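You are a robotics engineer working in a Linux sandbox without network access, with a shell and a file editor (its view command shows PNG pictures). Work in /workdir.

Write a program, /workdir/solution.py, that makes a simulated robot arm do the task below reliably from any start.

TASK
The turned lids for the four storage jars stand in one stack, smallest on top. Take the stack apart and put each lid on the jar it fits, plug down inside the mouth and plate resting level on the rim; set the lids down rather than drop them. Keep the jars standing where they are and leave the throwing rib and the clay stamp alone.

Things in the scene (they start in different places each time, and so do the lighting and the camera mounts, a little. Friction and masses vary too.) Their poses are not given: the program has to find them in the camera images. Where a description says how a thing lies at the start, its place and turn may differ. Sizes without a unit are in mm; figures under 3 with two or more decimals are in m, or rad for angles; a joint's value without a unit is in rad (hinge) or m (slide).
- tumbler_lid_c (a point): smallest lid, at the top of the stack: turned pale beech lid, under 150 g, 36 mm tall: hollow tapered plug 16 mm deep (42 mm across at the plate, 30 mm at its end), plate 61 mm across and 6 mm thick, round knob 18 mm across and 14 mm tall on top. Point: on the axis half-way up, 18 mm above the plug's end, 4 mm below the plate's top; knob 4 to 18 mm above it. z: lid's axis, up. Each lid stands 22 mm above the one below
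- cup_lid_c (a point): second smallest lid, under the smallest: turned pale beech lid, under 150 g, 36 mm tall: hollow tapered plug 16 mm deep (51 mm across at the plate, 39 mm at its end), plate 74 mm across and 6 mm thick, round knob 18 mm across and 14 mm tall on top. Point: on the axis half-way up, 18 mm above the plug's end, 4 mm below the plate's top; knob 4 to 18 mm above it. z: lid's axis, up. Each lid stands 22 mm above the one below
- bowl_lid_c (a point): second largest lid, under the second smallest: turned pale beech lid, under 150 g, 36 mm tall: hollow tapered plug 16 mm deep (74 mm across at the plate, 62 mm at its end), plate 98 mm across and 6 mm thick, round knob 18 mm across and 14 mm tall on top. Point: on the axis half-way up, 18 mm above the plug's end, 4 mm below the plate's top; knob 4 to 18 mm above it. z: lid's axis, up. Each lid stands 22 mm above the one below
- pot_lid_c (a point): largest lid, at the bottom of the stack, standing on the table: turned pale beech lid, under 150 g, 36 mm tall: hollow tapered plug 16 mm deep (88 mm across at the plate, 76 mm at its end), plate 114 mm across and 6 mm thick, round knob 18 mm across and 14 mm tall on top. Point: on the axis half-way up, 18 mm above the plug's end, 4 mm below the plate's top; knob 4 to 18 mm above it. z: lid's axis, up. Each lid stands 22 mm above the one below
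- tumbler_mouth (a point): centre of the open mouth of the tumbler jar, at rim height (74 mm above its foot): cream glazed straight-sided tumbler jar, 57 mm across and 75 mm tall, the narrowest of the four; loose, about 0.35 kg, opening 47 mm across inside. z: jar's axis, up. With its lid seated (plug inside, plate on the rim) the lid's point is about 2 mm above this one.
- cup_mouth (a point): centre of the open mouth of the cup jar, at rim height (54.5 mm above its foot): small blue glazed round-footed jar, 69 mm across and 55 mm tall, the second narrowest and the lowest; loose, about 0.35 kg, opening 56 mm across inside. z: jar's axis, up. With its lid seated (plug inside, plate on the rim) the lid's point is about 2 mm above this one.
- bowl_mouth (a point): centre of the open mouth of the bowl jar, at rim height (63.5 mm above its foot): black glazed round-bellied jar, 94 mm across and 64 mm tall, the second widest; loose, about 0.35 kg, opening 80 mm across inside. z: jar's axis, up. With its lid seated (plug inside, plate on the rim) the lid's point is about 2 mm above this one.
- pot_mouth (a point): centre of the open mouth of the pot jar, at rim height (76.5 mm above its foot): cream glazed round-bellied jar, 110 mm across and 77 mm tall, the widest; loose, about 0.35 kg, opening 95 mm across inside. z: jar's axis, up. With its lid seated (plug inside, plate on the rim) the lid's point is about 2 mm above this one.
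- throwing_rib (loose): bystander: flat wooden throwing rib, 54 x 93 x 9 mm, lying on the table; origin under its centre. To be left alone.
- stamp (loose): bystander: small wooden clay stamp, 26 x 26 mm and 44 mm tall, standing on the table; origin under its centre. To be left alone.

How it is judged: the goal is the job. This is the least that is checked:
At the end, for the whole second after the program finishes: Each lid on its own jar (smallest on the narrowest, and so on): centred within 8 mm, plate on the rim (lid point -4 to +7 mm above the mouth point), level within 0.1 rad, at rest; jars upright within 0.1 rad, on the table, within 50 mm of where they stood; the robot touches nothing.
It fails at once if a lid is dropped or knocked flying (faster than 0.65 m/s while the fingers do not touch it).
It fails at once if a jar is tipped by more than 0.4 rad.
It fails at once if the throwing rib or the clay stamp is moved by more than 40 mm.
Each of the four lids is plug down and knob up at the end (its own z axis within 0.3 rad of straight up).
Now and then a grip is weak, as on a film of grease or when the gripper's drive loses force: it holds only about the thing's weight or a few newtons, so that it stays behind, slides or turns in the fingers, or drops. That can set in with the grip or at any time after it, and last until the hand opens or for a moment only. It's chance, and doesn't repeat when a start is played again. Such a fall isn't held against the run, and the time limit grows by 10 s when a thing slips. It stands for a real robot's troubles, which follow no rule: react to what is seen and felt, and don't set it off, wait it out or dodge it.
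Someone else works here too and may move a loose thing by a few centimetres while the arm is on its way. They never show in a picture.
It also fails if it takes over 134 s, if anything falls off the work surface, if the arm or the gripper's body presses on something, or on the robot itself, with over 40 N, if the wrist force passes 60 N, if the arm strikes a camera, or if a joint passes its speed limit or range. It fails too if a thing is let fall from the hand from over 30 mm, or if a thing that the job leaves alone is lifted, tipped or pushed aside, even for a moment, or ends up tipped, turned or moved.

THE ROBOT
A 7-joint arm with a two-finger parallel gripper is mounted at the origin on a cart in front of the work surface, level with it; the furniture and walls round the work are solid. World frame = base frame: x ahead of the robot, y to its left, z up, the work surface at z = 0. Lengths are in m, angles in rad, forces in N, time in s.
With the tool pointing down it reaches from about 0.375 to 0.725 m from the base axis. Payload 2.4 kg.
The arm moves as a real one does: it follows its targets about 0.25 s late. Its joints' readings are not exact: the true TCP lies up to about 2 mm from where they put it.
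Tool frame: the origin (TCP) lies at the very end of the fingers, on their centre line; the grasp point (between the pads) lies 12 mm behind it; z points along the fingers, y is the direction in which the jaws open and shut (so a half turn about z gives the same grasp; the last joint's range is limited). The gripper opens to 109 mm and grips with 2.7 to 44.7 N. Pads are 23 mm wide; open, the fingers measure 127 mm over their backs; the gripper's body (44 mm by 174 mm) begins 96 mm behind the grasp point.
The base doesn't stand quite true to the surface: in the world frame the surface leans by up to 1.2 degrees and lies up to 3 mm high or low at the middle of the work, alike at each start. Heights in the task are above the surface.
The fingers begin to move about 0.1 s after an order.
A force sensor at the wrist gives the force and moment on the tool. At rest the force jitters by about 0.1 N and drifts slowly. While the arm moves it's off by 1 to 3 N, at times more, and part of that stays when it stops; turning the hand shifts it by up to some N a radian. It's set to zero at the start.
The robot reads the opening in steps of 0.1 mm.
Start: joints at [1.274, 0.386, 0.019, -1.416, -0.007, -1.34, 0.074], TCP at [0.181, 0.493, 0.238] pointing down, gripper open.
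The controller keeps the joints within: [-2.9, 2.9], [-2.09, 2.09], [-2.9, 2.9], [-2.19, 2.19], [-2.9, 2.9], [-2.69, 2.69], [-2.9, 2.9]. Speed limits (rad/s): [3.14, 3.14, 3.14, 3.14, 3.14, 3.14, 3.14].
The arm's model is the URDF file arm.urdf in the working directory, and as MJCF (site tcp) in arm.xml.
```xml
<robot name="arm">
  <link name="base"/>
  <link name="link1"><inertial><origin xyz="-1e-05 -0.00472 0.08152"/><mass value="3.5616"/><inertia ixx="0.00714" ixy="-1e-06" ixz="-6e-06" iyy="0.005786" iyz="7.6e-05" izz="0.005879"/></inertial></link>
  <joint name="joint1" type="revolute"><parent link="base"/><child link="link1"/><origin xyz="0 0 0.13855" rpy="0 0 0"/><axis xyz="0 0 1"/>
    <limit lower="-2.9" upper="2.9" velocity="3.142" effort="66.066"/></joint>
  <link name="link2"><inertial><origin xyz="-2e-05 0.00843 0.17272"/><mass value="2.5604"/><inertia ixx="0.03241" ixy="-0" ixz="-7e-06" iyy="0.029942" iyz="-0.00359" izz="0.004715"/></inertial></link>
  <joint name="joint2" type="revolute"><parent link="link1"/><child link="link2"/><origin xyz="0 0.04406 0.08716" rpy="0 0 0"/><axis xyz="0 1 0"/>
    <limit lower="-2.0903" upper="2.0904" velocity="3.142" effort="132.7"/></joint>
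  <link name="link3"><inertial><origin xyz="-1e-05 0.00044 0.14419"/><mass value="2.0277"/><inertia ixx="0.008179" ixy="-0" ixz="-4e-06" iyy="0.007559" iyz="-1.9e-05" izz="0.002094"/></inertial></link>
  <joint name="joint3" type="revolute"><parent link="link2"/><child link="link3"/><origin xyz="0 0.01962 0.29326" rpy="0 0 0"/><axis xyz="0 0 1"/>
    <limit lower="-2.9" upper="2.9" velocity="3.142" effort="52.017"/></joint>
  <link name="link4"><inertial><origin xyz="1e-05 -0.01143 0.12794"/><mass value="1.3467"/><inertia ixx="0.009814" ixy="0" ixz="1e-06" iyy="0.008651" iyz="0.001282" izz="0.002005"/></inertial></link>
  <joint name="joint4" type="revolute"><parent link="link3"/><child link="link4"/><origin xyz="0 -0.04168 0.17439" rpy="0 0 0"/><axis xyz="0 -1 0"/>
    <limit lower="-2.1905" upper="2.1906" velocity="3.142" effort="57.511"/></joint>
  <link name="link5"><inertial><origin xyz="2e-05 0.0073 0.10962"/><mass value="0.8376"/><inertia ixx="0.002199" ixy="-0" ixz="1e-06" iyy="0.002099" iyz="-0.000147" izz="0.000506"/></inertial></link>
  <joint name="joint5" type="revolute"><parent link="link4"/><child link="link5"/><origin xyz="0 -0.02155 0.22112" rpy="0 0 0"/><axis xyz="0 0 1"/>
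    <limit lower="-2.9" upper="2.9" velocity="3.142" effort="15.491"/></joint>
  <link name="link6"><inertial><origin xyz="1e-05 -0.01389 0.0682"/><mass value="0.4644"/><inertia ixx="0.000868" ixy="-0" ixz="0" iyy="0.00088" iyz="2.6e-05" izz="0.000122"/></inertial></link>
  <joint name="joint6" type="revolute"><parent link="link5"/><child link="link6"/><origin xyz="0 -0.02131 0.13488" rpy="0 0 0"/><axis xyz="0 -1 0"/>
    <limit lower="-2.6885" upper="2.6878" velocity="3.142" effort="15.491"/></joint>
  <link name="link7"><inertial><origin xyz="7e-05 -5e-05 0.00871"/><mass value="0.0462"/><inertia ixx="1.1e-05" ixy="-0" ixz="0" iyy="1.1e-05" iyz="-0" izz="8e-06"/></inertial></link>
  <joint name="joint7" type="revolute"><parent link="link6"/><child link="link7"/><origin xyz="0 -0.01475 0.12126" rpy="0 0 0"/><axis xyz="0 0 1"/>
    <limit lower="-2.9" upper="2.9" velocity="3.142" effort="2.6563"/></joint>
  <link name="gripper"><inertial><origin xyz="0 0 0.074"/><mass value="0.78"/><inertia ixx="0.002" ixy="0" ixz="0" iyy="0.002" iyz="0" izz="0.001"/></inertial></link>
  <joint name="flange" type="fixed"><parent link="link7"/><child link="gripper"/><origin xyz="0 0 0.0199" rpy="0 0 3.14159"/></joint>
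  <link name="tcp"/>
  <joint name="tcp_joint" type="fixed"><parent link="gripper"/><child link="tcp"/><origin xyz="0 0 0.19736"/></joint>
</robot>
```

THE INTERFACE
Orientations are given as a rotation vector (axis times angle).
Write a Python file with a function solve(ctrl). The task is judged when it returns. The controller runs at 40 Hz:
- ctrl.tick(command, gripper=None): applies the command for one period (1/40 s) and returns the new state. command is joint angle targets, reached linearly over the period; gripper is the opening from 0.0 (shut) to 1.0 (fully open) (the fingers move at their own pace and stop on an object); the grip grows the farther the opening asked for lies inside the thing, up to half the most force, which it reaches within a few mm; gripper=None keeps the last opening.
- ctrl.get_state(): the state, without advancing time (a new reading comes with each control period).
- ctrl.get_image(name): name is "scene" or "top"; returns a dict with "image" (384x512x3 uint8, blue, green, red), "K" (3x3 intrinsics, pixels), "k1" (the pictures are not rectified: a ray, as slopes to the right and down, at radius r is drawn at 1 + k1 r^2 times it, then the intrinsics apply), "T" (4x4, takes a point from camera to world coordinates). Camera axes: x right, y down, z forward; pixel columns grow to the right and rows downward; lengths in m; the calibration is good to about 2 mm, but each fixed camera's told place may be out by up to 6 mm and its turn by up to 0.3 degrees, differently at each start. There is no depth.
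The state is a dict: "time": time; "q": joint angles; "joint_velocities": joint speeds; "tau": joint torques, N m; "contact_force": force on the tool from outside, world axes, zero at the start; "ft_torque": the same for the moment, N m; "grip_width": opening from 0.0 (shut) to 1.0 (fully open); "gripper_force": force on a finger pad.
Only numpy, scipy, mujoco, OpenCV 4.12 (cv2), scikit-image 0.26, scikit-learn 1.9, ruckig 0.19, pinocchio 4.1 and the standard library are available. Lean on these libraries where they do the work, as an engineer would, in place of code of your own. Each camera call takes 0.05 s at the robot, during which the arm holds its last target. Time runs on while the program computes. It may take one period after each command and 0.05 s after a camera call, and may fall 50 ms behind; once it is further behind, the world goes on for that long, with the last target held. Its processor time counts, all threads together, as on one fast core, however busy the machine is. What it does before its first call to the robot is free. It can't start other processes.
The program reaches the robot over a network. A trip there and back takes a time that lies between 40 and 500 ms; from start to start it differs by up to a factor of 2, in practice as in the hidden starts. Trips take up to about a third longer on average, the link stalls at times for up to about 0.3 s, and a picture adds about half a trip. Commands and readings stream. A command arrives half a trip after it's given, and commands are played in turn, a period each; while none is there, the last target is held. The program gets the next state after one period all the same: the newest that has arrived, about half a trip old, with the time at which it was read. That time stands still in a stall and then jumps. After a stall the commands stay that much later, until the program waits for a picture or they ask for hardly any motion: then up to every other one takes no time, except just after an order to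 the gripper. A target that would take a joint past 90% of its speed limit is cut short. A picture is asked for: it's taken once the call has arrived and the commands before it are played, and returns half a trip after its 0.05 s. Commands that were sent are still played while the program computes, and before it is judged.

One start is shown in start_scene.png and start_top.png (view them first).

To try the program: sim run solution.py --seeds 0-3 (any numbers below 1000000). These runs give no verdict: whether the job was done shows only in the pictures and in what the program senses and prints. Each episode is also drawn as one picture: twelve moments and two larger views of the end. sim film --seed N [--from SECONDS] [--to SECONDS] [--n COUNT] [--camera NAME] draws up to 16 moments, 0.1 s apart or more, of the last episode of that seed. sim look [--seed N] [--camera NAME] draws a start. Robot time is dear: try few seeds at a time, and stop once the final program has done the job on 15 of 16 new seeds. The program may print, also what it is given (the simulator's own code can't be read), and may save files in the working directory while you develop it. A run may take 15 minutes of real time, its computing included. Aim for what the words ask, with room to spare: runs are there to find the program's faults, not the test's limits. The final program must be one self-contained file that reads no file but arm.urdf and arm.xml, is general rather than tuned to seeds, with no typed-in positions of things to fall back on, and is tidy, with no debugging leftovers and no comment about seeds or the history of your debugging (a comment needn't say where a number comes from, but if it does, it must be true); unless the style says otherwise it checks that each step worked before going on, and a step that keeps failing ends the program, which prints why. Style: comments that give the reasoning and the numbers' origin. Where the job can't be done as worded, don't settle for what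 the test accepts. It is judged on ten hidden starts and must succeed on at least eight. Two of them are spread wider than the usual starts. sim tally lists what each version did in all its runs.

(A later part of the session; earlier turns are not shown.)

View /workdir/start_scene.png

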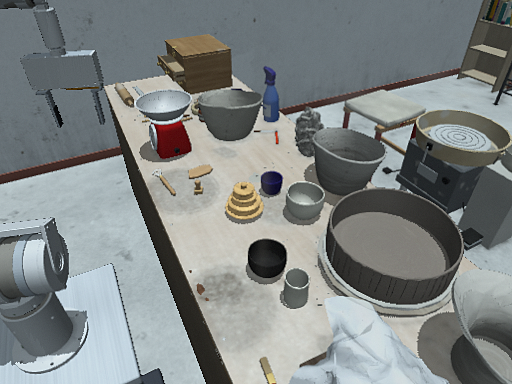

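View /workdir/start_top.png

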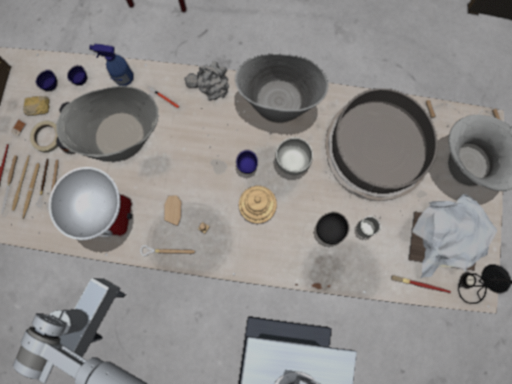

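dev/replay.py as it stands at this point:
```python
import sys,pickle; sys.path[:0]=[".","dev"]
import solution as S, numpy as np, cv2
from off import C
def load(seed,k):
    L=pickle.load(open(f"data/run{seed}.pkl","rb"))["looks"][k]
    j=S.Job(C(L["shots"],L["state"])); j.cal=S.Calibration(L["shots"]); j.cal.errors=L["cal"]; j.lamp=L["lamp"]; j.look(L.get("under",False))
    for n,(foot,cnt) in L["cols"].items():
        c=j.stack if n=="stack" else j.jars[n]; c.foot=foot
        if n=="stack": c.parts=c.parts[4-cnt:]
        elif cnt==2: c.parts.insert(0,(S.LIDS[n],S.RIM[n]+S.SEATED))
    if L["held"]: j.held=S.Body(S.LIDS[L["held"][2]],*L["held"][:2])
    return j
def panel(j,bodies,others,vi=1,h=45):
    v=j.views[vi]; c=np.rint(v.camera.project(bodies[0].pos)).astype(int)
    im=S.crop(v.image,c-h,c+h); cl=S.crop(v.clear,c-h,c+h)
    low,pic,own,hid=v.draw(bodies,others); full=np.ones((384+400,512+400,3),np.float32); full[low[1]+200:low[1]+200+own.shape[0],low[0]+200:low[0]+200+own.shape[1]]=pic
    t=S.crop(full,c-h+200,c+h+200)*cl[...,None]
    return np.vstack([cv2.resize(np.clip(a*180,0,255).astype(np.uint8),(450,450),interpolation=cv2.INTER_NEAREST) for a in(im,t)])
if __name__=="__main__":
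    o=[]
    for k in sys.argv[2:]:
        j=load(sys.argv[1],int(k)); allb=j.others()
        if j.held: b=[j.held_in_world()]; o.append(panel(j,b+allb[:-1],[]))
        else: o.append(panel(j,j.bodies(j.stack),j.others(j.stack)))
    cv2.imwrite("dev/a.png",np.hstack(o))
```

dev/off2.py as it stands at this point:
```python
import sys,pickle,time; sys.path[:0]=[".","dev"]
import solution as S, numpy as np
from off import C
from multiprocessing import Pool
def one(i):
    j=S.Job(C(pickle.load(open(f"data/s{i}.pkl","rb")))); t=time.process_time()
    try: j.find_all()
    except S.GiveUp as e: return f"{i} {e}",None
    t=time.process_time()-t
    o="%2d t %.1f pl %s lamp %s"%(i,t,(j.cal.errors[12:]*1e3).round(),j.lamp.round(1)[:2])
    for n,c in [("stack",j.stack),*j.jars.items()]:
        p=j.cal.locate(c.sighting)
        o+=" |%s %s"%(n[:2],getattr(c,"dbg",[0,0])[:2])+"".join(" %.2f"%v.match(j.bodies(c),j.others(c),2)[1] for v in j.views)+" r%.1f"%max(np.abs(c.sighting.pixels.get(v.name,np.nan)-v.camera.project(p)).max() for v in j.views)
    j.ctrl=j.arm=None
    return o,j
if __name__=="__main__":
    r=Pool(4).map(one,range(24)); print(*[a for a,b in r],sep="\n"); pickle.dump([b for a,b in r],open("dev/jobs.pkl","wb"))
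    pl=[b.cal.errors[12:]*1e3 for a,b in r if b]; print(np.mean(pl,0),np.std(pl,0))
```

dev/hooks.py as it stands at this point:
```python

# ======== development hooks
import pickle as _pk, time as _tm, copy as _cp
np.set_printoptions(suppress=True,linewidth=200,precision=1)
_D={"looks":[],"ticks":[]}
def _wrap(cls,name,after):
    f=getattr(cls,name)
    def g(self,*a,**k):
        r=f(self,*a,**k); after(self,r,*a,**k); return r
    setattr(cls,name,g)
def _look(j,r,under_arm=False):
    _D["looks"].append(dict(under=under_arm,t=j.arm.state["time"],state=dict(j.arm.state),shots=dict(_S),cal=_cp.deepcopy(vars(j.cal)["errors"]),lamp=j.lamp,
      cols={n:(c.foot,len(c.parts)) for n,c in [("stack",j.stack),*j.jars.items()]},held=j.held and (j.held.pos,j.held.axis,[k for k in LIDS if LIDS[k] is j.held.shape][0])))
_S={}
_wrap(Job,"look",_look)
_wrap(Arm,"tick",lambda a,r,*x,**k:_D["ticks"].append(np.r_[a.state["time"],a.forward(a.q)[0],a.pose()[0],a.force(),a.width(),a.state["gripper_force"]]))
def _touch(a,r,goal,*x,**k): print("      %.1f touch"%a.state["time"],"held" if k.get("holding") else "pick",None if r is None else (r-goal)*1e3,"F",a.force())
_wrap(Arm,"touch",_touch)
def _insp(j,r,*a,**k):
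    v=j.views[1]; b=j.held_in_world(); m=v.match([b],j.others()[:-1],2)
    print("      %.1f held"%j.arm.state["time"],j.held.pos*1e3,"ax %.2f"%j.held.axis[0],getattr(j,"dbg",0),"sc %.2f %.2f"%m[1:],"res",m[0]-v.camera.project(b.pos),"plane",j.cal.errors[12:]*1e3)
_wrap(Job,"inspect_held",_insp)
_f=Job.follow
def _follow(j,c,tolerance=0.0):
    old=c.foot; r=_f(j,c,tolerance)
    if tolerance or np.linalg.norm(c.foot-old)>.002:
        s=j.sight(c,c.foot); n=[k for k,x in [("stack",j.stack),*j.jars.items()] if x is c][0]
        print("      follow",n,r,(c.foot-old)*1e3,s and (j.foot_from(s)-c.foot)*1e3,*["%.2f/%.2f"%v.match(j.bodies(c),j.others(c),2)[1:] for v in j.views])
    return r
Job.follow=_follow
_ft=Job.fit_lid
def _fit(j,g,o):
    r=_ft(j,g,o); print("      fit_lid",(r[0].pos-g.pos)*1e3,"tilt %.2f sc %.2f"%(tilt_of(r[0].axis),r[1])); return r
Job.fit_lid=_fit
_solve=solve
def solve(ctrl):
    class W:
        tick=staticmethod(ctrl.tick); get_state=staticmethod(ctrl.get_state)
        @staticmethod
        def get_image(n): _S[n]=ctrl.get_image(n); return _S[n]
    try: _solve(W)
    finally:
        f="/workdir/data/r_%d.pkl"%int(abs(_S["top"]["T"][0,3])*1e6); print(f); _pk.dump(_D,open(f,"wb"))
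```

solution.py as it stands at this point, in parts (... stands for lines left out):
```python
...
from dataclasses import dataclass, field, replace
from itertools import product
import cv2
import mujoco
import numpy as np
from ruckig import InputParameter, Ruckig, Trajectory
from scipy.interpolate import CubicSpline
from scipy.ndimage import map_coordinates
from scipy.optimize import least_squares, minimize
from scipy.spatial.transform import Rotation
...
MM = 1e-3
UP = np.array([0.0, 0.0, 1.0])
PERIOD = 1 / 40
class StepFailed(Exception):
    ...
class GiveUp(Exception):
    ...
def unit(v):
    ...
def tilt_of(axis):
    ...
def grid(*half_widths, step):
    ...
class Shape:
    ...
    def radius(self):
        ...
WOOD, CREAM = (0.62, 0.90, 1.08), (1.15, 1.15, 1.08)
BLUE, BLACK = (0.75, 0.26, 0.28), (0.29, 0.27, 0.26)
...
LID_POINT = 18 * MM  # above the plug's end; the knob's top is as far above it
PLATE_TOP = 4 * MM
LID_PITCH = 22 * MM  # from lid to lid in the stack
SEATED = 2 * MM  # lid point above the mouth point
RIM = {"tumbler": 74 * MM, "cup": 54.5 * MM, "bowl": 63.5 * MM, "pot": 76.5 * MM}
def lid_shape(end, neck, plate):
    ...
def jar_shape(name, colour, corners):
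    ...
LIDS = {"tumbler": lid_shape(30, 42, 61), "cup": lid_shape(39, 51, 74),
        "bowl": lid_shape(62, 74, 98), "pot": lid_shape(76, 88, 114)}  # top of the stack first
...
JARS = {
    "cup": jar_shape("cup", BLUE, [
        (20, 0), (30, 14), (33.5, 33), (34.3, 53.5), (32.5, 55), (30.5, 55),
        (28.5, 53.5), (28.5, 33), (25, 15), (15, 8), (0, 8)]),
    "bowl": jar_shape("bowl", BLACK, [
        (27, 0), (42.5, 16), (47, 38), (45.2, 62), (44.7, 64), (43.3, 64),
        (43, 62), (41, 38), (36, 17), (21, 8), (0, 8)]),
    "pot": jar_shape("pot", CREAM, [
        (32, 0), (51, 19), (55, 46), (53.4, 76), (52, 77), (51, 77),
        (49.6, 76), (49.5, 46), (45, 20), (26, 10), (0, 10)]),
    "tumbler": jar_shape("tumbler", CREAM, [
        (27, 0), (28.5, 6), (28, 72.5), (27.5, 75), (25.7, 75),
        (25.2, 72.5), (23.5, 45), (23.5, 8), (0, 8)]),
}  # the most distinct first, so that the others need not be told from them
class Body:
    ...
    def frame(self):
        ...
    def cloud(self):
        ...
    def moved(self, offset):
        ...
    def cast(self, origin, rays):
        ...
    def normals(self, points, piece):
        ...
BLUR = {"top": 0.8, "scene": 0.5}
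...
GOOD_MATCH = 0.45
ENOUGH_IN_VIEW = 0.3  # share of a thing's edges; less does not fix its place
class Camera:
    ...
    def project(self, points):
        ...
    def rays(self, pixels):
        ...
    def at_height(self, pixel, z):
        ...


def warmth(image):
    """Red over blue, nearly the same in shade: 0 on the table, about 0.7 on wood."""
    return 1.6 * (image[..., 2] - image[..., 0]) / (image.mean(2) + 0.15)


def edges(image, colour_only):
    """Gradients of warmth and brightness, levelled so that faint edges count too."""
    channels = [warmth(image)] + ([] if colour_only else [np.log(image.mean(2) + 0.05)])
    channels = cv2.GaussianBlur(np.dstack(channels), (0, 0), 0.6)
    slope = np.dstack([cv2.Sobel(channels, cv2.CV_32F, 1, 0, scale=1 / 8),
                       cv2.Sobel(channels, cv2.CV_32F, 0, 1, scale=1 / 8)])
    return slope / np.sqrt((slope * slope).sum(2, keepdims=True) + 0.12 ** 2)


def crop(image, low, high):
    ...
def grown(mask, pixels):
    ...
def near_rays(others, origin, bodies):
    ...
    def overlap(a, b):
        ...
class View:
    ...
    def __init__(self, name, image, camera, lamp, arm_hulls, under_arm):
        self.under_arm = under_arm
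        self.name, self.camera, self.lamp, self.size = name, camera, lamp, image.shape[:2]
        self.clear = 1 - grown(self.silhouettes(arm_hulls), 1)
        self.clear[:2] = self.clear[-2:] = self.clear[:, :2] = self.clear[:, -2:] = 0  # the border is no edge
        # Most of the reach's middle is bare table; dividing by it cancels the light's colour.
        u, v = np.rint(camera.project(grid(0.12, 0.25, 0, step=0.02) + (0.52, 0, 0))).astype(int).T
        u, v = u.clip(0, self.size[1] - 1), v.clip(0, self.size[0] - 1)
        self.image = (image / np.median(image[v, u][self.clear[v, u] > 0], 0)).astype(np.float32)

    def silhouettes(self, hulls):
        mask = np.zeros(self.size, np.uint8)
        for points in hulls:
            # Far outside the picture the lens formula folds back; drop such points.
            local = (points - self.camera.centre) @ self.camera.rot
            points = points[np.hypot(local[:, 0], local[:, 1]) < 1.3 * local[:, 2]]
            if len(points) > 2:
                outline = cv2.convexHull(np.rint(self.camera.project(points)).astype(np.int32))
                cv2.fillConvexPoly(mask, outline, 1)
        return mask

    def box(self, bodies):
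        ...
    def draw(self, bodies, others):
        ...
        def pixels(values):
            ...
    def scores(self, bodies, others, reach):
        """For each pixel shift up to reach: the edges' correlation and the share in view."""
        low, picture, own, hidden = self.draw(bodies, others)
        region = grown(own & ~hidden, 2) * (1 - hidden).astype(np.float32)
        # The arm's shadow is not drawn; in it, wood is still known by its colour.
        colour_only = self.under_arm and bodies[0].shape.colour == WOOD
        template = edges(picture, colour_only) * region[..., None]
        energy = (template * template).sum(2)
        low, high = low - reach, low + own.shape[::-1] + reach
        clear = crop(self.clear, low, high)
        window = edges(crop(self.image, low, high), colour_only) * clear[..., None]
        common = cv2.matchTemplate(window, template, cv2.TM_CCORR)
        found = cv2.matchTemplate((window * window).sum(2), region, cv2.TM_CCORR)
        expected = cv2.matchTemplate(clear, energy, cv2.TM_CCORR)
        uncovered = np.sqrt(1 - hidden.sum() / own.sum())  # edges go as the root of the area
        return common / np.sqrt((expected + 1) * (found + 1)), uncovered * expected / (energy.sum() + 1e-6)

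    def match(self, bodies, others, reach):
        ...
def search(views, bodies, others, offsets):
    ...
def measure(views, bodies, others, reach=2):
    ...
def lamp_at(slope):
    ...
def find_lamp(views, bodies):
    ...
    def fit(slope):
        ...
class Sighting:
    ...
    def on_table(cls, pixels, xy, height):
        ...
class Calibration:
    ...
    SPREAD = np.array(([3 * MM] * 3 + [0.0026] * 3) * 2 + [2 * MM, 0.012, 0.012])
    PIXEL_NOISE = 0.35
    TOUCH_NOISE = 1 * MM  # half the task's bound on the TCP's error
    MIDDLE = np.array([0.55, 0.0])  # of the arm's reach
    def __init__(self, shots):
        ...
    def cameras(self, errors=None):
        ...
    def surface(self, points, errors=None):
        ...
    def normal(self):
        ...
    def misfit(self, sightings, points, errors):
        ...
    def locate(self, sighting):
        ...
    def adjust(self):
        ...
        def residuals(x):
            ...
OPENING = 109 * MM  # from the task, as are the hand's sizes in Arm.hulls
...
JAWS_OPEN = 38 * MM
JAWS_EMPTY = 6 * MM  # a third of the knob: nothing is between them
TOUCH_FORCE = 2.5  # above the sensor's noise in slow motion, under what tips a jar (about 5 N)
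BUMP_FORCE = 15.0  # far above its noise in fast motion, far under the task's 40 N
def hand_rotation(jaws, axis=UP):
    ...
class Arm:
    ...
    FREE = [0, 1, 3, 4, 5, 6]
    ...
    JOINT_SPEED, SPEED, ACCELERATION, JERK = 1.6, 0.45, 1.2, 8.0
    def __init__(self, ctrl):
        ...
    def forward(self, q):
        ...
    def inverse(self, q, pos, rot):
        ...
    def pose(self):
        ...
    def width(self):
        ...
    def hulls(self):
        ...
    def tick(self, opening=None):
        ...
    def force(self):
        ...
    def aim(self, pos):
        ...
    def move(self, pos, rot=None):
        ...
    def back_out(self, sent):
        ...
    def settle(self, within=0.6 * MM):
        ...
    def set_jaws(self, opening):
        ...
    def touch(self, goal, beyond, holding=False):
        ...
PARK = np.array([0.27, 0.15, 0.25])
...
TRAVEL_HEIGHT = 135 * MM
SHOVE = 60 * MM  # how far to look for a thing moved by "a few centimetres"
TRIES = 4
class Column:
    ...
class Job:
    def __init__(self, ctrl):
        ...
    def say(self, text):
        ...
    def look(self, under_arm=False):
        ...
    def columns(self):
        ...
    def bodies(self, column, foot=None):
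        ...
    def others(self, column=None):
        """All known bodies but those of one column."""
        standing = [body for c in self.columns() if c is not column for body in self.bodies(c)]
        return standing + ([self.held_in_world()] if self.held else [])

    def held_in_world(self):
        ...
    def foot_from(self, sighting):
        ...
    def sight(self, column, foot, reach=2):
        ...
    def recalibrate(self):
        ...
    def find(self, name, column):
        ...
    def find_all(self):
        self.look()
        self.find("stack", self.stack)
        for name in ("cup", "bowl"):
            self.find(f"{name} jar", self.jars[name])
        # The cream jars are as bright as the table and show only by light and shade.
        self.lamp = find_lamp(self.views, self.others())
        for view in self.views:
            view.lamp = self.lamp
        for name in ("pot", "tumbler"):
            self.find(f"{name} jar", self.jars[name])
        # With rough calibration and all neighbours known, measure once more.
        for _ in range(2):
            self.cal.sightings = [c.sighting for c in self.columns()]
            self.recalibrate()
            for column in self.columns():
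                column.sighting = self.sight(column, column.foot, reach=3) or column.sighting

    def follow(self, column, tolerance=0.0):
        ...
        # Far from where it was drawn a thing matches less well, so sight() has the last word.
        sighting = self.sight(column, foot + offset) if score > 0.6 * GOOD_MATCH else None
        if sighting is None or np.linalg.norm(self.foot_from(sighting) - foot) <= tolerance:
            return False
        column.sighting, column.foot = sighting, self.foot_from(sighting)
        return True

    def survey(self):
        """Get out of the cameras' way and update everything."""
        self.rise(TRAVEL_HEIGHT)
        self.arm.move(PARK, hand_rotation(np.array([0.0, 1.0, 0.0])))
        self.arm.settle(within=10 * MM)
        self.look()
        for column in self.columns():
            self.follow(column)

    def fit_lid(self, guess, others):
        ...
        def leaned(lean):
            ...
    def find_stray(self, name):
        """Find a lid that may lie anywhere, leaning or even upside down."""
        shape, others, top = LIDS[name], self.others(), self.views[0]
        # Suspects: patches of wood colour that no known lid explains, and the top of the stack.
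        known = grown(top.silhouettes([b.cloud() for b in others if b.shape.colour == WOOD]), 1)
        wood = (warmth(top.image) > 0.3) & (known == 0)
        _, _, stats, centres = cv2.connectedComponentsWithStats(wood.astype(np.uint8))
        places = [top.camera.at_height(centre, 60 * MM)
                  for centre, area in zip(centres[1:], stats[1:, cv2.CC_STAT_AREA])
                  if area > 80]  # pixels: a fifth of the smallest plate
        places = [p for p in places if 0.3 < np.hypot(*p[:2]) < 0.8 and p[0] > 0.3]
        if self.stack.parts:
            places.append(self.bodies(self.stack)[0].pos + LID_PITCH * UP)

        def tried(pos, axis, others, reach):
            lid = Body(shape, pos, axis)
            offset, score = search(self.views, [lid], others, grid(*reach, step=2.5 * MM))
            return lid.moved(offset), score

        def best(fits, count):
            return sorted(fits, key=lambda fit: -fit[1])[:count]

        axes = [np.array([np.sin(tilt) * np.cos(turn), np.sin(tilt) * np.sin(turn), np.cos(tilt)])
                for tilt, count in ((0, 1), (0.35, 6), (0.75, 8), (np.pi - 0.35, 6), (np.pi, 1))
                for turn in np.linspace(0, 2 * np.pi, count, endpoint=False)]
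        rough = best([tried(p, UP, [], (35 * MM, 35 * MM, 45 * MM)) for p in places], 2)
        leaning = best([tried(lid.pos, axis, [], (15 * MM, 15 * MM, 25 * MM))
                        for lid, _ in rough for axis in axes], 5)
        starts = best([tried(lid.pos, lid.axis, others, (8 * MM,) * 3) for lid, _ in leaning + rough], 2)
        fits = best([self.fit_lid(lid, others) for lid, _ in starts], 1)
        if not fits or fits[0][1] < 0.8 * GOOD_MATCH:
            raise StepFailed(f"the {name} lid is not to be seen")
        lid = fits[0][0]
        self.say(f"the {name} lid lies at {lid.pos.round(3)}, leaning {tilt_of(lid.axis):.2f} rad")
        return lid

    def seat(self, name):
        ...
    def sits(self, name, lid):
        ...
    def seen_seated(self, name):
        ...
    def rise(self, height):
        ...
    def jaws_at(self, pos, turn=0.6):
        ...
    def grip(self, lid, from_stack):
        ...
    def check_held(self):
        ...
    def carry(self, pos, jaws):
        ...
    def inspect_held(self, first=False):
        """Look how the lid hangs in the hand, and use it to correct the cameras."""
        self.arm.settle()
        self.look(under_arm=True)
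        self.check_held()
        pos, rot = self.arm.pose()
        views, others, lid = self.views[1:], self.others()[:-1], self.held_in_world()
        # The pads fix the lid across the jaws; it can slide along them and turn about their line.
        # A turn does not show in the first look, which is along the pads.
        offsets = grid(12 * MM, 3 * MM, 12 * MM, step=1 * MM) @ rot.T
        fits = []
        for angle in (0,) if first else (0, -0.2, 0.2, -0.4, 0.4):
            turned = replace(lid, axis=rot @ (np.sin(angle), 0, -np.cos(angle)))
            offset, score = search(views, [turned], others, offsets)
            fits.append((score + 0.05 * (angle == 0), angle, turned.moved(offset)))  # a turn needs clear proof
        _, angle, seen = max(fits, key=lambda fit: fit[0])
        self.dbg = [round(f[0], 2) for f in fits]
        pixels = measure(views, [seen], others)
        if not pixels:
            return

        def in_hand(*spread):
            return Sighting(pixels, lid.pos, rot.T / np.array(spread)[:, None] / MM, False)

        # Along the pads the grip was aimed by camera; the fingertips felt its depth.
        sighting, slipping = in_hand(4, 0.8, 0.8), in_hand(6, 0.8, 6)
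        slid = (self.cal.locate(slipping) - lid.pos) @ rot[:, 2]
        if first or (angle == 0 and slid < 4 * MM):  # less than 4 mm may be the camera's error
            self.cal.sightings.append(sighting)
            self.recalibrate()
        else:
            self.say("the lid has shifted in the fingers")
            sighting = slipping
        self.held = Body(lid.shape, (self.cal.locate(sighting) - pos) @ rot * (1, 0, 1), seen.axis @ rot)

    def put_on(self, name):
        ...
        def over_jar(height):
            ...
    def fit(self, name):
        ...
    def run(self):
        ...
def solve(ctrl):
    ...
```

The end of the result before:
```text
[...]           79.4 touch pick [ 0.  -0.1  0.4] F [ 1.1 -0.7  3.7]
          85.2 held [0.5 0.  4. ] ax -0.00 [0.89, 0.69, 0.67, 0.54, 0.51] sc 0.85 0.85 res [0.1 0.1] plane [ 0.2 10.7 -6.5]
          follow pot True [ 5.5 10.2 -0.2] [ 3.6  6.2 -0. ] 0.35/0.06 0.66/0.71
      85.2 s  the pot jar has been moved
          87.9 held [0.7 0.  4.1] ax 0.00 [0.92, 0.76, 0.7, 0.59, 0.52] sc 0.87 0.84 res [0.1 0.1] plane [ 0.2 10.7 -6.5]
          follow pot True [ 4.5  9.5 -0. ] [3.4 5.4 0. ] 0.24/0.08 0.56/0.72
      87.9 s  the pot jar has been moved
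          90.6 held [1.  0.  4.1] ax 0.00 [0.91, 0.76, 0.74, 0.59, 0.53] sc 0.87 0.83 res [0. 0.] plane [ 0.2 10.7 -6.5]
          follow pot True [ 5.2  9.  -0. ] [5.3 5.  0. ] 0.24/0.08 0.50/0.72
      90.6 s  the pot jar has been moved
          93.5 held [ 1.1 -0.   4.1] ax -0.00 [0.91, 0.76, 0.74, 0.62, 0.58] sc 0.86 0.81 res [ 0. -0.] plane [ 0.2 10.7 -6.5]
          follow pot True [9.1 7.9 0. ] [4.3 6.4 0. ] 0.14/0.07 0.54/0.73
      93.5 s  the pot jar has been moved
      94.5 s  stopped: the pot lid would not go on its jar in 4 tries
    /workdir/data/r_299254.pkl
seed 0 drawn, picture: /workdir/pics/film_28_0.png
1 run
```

```bash
cd /workdir; cat > dev/t4.py <<'E'
from replay import *
np.set_printoptions(suppress=True,precision=2)
seed=sys.argv[1]; L=pickle.load(open(f"data/run{seed}.pkl","rb"))["looks"]; o=[]
for k in map(int,sys.argv[2:]):
    j=load(seed,k); n=L[k]["held"][2]; c=j.jars[n]; b=j.bodies(c); v=j.views[1]
    sc,sh=v.scores(b,j.others(c),12); print(k,L[k]["t"],n,sc[12,12],sc.max())
    m=cv2.applyColorMap((np.clip(sc,0,1)*255).astype(np.uint8),cv2.COLORMAP_JET)
    o.append(np.vstack([panel(j,b,j.others(c)),cv2.resize(m,(450,450),interpolation=0)]))
cv2.imwrite("dev/a.png",np.hstack(o)); print([(k,round(l["t"])) for k,l in enumerate(L)])
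E
PYTHONPATH=dev python3 dev/t4.py 0 3 7 13 16
```

View /workdir/dev/a.png

```text
Traceback (most recent call last):
  File "/workdir/dev/t4.py", line 1, in <module>
    from replay import *
  File "/workdir/dev/replay.py", line 2, in <module>
    import solution as S, numpy as np, cv2
  File "/workdir/solution.py", line 14, in <module>
    import cv2
ModuleNotFoundError: No module named 'cv2'
```

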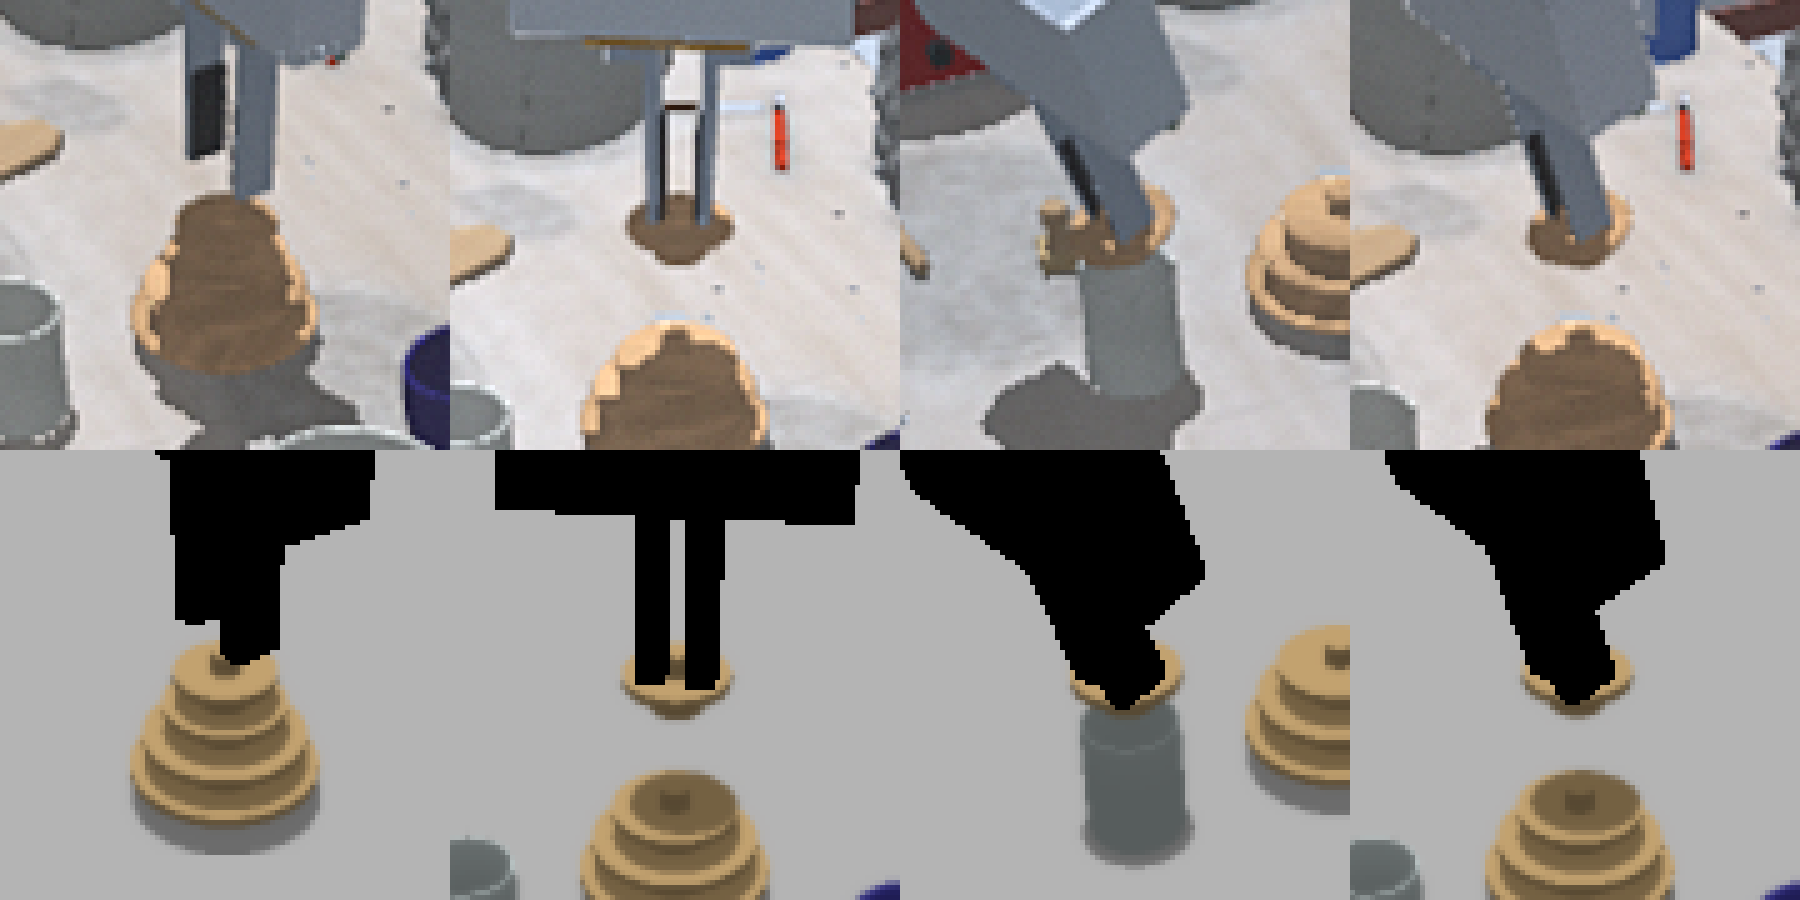

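```bash
cd /workdir; python3 dev/t4.py 0 3 7 17 19 || python3 -c "
import pickle
print([(k,round(l['t'])) for k,l in enumerate(pickle.load(open('data/run0.pkl','rb'))['looks'])])"
```

View /workdir/dev/a.png

```text
3 16.9583 tumbler 0.4737093 0.5224961
7 30.125 tumbler 0.5358044 0.5358044
17 87.875 pot 0.547178 0.59620553
19 93.4583 pot 0.4662542 0.51565886
[(0, 0), (1, 7), (2, 14), (3, 17), (4, 20), (5, 23), (6, 27), (7, 30), (8, 36), (9, 40), (10, 48), (11, 55), (12, 58), (13, 67), (14, 73), (15, 77), (16, 85), (17, 88), (18, 91), (19, 93)]
```

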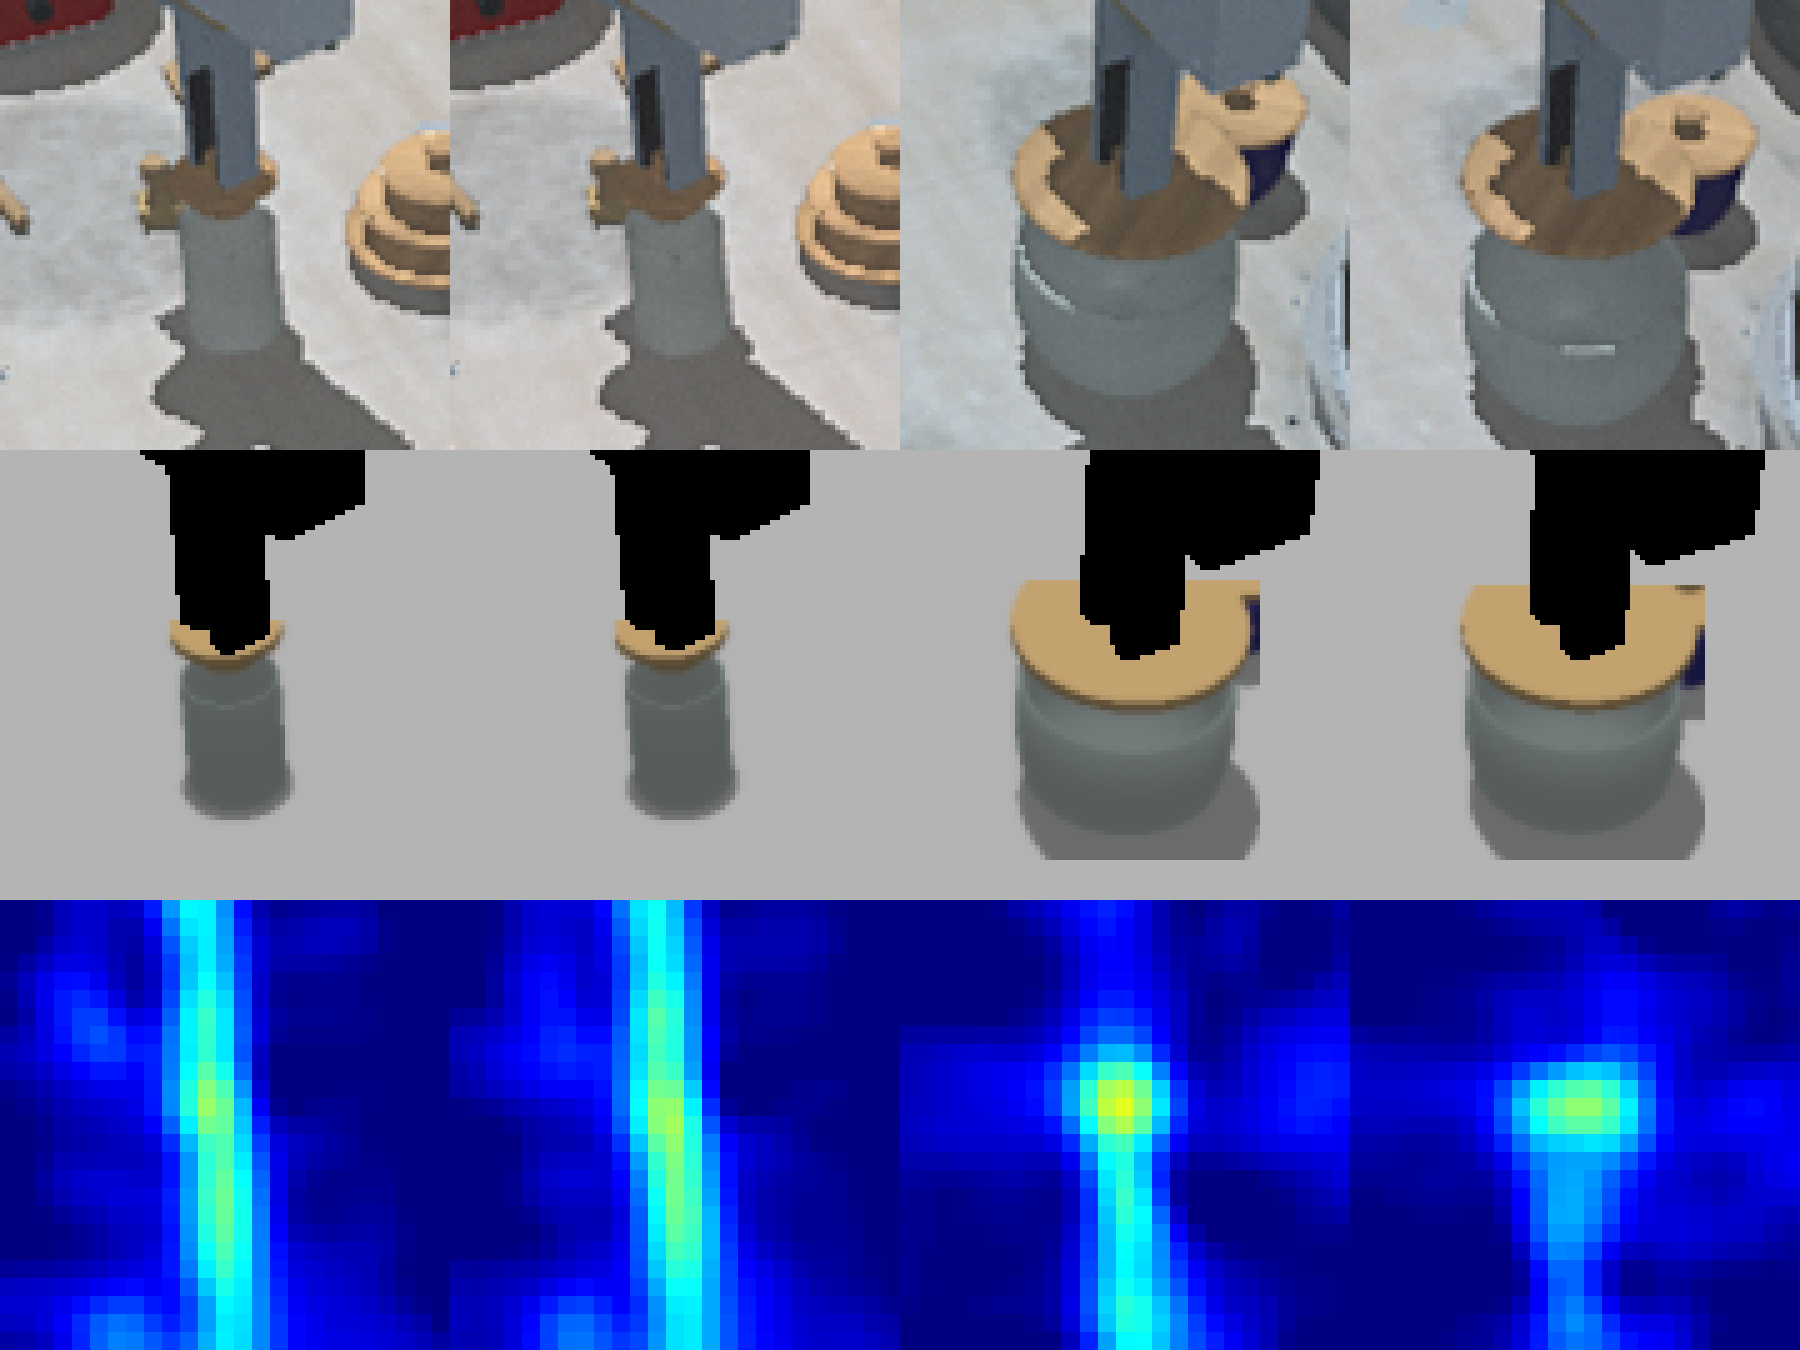

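```bash
cd /workdir; cat > dev/t5.py <<'E'
from replay import *
J=pickle.load(open("dev/jobs.pkl","rb")); o=[]
for j,n in [(load(0,3),"tumbler"),(load(0,17),"pot")]+[(J[i],"pot") for i in (20,23,17,5,11,13,3,21)]:
    v=j.views[1]; c=np.rint(v.camera.project(j.jars[n].foot+(0,0,.04))).astype(int); im=S.crop(v.image,c-45,c+45)
    g=(im[...,1]-im[...,2])/(im.mean(2)+.15); g2=(im[...,1]-(im[...,2]+im[...,0])/2)/(im.mean(2)+.15)
    print(im[52:58,42:48].mean((0,1)),g[52:58,42:48].mean())
    o.append(np.vstack([cv2.resize(np.clip(a,0,255).astype(np.uint8),(190,190),interpolation=0) for a in (im*180,np.dstack([100+g*1200]*3),np.dstack([100+g2*1200]*3))]))
cv2.imwrite("dev/a.png",np.hstack(o))
E
python3 dev/t5.py
```

View /workdir/dev/a.png

```text
[0.67 0.67 0.64] 0.036211345
[0.64 0.63 0.59] 0.061504535
[1.23 1.2  1.13] 0.050838977
[0.78 0.74 0.72] 0.031839672
[0.68 0.67 0.63] 0.048704263
[0.49 0.49 0.48] 0.02003821
[0.65 0.63 0.61] 0.028897153
[0.61 0.6  0.55] 0.06280107
[0.52 0.51 0.48] 0.05187548
[0.64 0.63 0.6 ] 0.04391441
```

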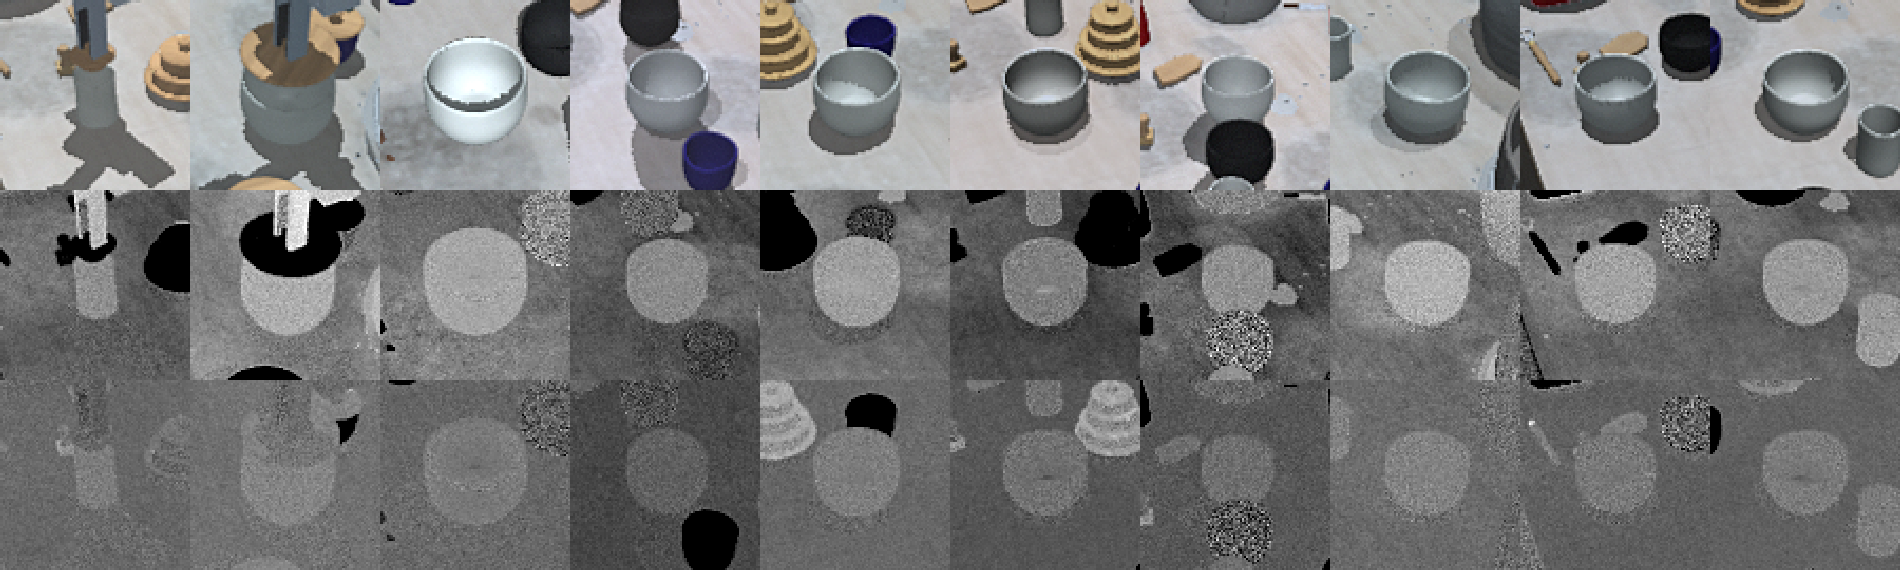

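```bash
cd /workdir; python3 - <<'E'
s=open("solution.py").read()
def rep(a,b):
    global s
    assert s.count(a)==1,(s.count(a),a)
    s=s.replace(a,b)
rep('''def edges(image, colour_only):
    """Gradients of warmth and brightness, levelled so that faint edges count too."""
    channels = [warmth(image)] + ([] if colour_only else [np.log(image.mean(2) + 0.05)])
    channels = cv2.GaussianBlur(np.dstack(channels), (0, 0), 0.6)
''','''def greenness(image):
    """Green over red, magnified: the faint tint that tells cream glaze from the table, also in shade."""
    return (8 * (image[..., 1] - image[..., 2]) / (image.mean(2) + 0.15)).clip(-0.4, 0.8)


def brightness(image):
    return np.log(image.mean(2) + 0.05)


def edges(image, cues):
    """Gradients of the cues, levelled so that faint edges count too."""
    channels = cv2.GaussianBlur(np.dstack([cue(image) for cue in cues]), (0, 0), 0.6)
''')
rep('''        # The arm's shadow is not drawn; in it, wood is still known by its colour.
        colour_only = self.under_arm and bodies[0].shape.colour == WOOD
        template = edges(picture, colour_only) * region[..., None]
''','''        colour = bodies[0].shape.colour
        cues = [greenness if colour == CREAM else warmth]
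        # The arm's shadow is not drawn. Pale things under it are known by colour alone.
        if not (self.under_arm and colour in (WOOD, CREAM)):
            cues.append(brightness)
        template = edges(picture, cues) * region[..., None]
''')
rep("edges(crop(self.image, low, high), colour_only)","edges(crop(self.image, low, high), cues)")
rep('''        self.under_arm = under_arm
        self.name, self.camera, self.lamp, self.size = name, camera, lamp, image.shape[:2]
        self.clear = 1 - grown(self.silhouettes(arm_hulls), 1)
        self.clear[:2] = self.clear[-2:] = self.clear[:, :2] = self.clear[:, -2:] = 0  # the border is no edge
''','''        self.name, self.camera, self.lamp, self.under_arm = name, camera, lamp, under_arm
        self.size = image.shape[:2]
        self.clear = np.zeros(self.size, np.float32)
        self.clear[2:-2, 2:-2] = 1  # the picture's border is no edge
        self.mask_out(arm_hulls)
''')
rep('''    def silhouettes(self, hulls):''','''    def mask_out(self, hulls):
        self.clear *= 1 - grown(self.silhouettes(hulls), 1)

    def silhouettes(self, hulls):''')
rep('''        standing = [body for c in self.columns() if c is not column for body in self.bodies(c)]
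        return standing + ([self.held_in_world()] if self.held else [])
''','''        return [body for c in self.columns() if c is not column for body in self.bodies(c)]
''')
rep("self.others()[:-1]","self.others()")
rep('''    def survey(self):''','''    def look_past_held(self, under_arm):
        for view in self.views:
            view.under_arm = under_arm
            view.mask_out([self.held_in_world().cloud()])

    def survey(self):''')
open("solution.py","w").write(s)
E
sed -i 's/j.others()\[:-1\]/j.others()/' dev/hooks.py
cat > dev/t4.py <<'E'
from replay import *
np.set_printoptions(suppress=True,precision=1)
seed=sys.argv[1]; L=pickle.load(open(f"data/run{seed}.pkl","rb"))["looks"]; o=[]
for k in map(int,sys.argv[2:]):
    j=load(seed,k); n=L[k]["held"][2]; c=j.jars[n]; b=j.bodies(c); v=j.views[1]; j.look_past_held(True)
    sc,sh=v.scores(b,j.others(c),20); print(k,L[k]["t"],n,sc[20,20],sc.max(),sh[20,20],c.foot*1e3,end=" "); c.sighting=None; j.follow(c); print(c.foot*1e3)
    m=cv2.applyColorMap((np.clip(sc,0,1)*255).astype(np.uint8),cv2.COLORMAP_JET)
    o.append(cv2.resize(m,(200,200),interpolation=0))
cv2.imwrite("dev/a.png",np.hstack(o))
E
python3 dev/t4.py 0 3 4 5 7 10 13 16 17 18 19;  OMP_NUM_THREADS=1 python3 dev/off2.py | sed 's/\[0, 0\]//g'
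```

View /workdir/dev/a.png

```text
3 16.9583 tumbler 0.7560775 0.8044921 0.7764348410187683 [457.5 205.   -1.3] [457.4 209.3  -1.4]
4 19.6583 tumbler 0.7500798 0.81534475 0.786223437170431 [458.5 213.9  -1.6] [457.4 208.4  -1.6]
5 22.5083 tumbler 0.5219474 0.81985134 0.7741823852328481 [466.9 237.8  -1.7] [457.1 207.   -1.6]
7 30.125 tumbler 0.8116898 0.81535167 0.7757634148482826 [453.1 199.9  -1.6] [453.4 202.6  -1.6]
10 47.625 cup 0.67109877 0.67109877 0.7022329208965588 [671.5  76.4   0. ] [670.8  74.7  -0.1]
13 66.5417 bowl 0.7051575 0.7051575 0.5565737918490755 [ 443.4 -157.1   -0.4] [ 443.4 -157.1   -0.3]
16 85.1833 pot 0.66832256 0.78310555 0.5580986503977323 [551.8 -12.7   0.6] [554.2  -8.2   0.5]
17 87.875 pot 0.620726 0.7829819 0.5602505810688471 [557.5  -2.1   0.3] [554.4  -7.8   0.3]
18 90.5917 pot 0.35834846 0.76146954 0.5501051479519944 [562.    7.4   0.2] [554.3  -7.9   0.3]
19 93.4583 pot 0.26083776 0.71147937 0.5495280236934738 [567.2  16.4   0.2] [554.4  -7.7   0.3]
 0 t 4.4 pl [ 0.  6. -3.] lamp [0.5 0.2] |st  0.83 0.85 r0.3 |cu  0.92 0.76 r0.2 |bo  0.96 0.83 r0.2 |po  0.86 0.68 r0.3 |tu  0.75 0.74 r0.2
 1 t 4.6 pl [-1.  8. -2.] lamp [ 0.8 -0.1] |st  0.88 0.84 r0.2 |cu  0.93 0.79 r0.2 |bo  0.96 0.81 r0.2 |po  0.85 0.73 r0.0 |tu  0.83 0.76 r0.1
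 2 t 4.0 pl [-0. 14.  1.] lamp [0.6 0.8] |st  0.87 0.73 r0.1 |cu  0.87 0.79 r0.1 |bo  0.90 0.76 r0.1 |po  0.82 0.75 r0.2 |tu  0.78 0.71 r0.1
 3 t 4.8 pl [  0.  10. -12.] lamp [ 0.3 -0.1] |st  0.87 0.85 r0.0 |cu  0.90 0.79 r0.1 |bo  0.93 0.80 r0.1 |po  0.69 0.68 r0.2 |tu  0.82 0.78 r0.2
 4 t 4.4 pl [-0.  7. -6.] lamp [0.6 0.2] |st  0.86 0.91 r0.1 |cu  0.90 0.77 r0.1 |bo  0.96 0.87 r0.3 |po  0.78 0.70 r0.2 |tu  0.93 0.80 r0.2
 5 t 4.6 pl [ 0. -5. -4.] lamp [ 0.2 -0.4] |st  0.80 0.88 r0.3 |cu  0.90 0.80 r0.2 |bo  0.94 0.82 r0.2 |po  0.72 0.74 r0.3 |tu  0.66 0.78 r0.4
 6 t 4.4 pl [ 0. 13. -6.] lamp [0.6 0.1] |st  0.90 0.78 r0.0 |cu  0.85 0.75 r0.0 |bo  0.95 0.84 r0.2 |po  0.86 0.74 r0.3 |tu  0.90 0.84 r0.1
 7 t 4.8 pl [-0. 16. -3.] lamp [0.4 0.1] |st  0.84 0.85 r0.1 |cu  0.91 0.76 r0.1 |bo  0.96 0.84 r0.1 |po  0.89 0.70 r0.3 |tu  0.89 0.77 r0.2
 8 t 5.2 pl [ 0. 17. -8.] lamp [0.3 0. ] |st  0.79 0.85 r0.2 |cu  0.90 0.74 r0.1 |bo  0.96 0.89 r0.1 |po  0.77 0.70 r0.3 |tu  0.83 0.83 r0.2
 9 t 4.7 pl [ 0.  5. -1.] lamp [0.9 0.1] |st  0.87 0.92 r0.1 |cu  0.90 0.75 r0.2 |bo  0.95 0.80 r0.2 |po  0.85 0.67 r0.1 |tu  0.85 0.77 r0.0
10 t 4.5 pl [0. 8. 2.] lamp [ 0.2 -0.4] |st  0.87 0.89 r0.1 |cu  0.79 0.83 r0.1 |bo  0.96 0.77 r0.0 |po  0.68 0.78 r0.2 |tu  0.83 0.80 r0.1
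11 t 4.3 pl [-0.  6. -5.] lamp [1.6 1. ] |st  0.86 0.65 r0.0 |cu  0.87 0.81 r0.1 |bo  0.84 0.79 r0.2 |po  0.75 0.71 r0.1 |tu  0.86 0.76 r0.1
12 t 5.2 pl [-1. -1. -9.] lamp [0.5 0. ] |st  0.86 0.90 r0.2 |cu  0.90 0.69 r0.2 |bo  0.96 0.81 r0.2 |po  0.88 0.71 r0.3 |tu  0.88 0.71 r0.1
13 t 4.9 pl [-0. 16. -4.] lamp [ 0.3 -0. ] |st  0.89 0.83 r0.1 |cu  0.89 0.79 r0.0 |bo  0.95 0.83 r0.1 |po  0.87 0.72 r0.2 |tu  0.89 0.82 r0.1
14 t 4.7 pl [ 0. 12.  1.] lamp [ 0.1 -0.5] |st  0.87 0.84 r0.1 |cu  0.85 0.78 r0.2 |bo  0.94 0.88 r0.0 |po  0.70 0.65 r0.2 |tu  0.79 0.78 r0.0
15 t 4.8 pl [-1.  5. -1.] lamp [ 0.5 -0.2] |st  0.85 0.85 r0.2 |cu  0.87 0.78 r0.2 |bo  0.96 0.83 r0.1 |po  0.77 0.74 r0.1 |tu  0.79 0.75 r0.1
16 t 4.3 pl [ 0. 12. -6.] lamp [ 0.6 -0.1] |st  0.89 0.81 r0.1 |cu  0.91 0.80 r0.1 |bo  0.96 0.82 r0.2 |po  0.88 0.71 r0.2 |tu  0.83 0.43 r0.0
17 t 4.8 pl [  0.  13. -10.] lamp [0.9 0.2] |st  0.88 0.82 r0.4 |cu  0.89 0.78 r0.1 |bo  0.95 0.82 r0.1 |po  0.90 0.74 r0.2 |tu  0.84 0.74 r0.1
18 t 4.6 pl [-1.  5. -3.] lamp [0.3 0.2] |st  0.87 0.85 r0.1 |cu  0.90 0.78 r0.2 |bo  0.94 0.86 r0.2 |po  0.85 0.73 r0.1 |tu  0.85 0.75 r0.1
19 t 4.7 pl [-1. 15. -5.] lamp [ 0.4 -0. ] |st  0.81 0.86 r0.1 |cu  0.91 0.76 r0.1 |bo  0.95 0.82 r0.1 |po  0.91 0.71 r0.2 |tu  0.88 0.80 r0.1
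20 t 4.4 pl [ 0. 15. -7.] lamp [-0.1 -1.5] |st  0.90 0.75 r0.2 |cu  0.90 0.81 r0.3 |bo  0.83 0.79 r0.2 |po  0.72 0.57 r0.1 |tu  0.90 0.67 r0.2
21 t 4.5 pl [ 0. 10.  2.] lamp [ 0.6 -0.6] |st  0.86 0.92 r0.1 |cu  0.82 0.80 r0.2 |bo  0.94 0.83 r0.2 |po  0.89 0.76 r0.3 |tu  0.89 0.82 r0.1
22 t 4.9 pl [-0. 12. -9.] lamp [0.3 0.3] |st  0.79 0.81 r0.2 |cu  0.91 0.75 r0.1 |bo  0.95 0.84 r0.2 |po  0.87 0.69 r0.3 |tu  0.86 0.74 r0.0
23 t 4.5 pl [ 0. 11.  1.] lamp [1. 2.] |st  0.81 0.76 r0.2 |cu  0.81 0.81 r0.1 |bo  0.80 0.85 r0.2 |po  0.65 0.75 r0.2 |tu  0.85 0.80 r0.2
[-0.04  9.55 -3.98] [0.36 5.35 3.92]
```

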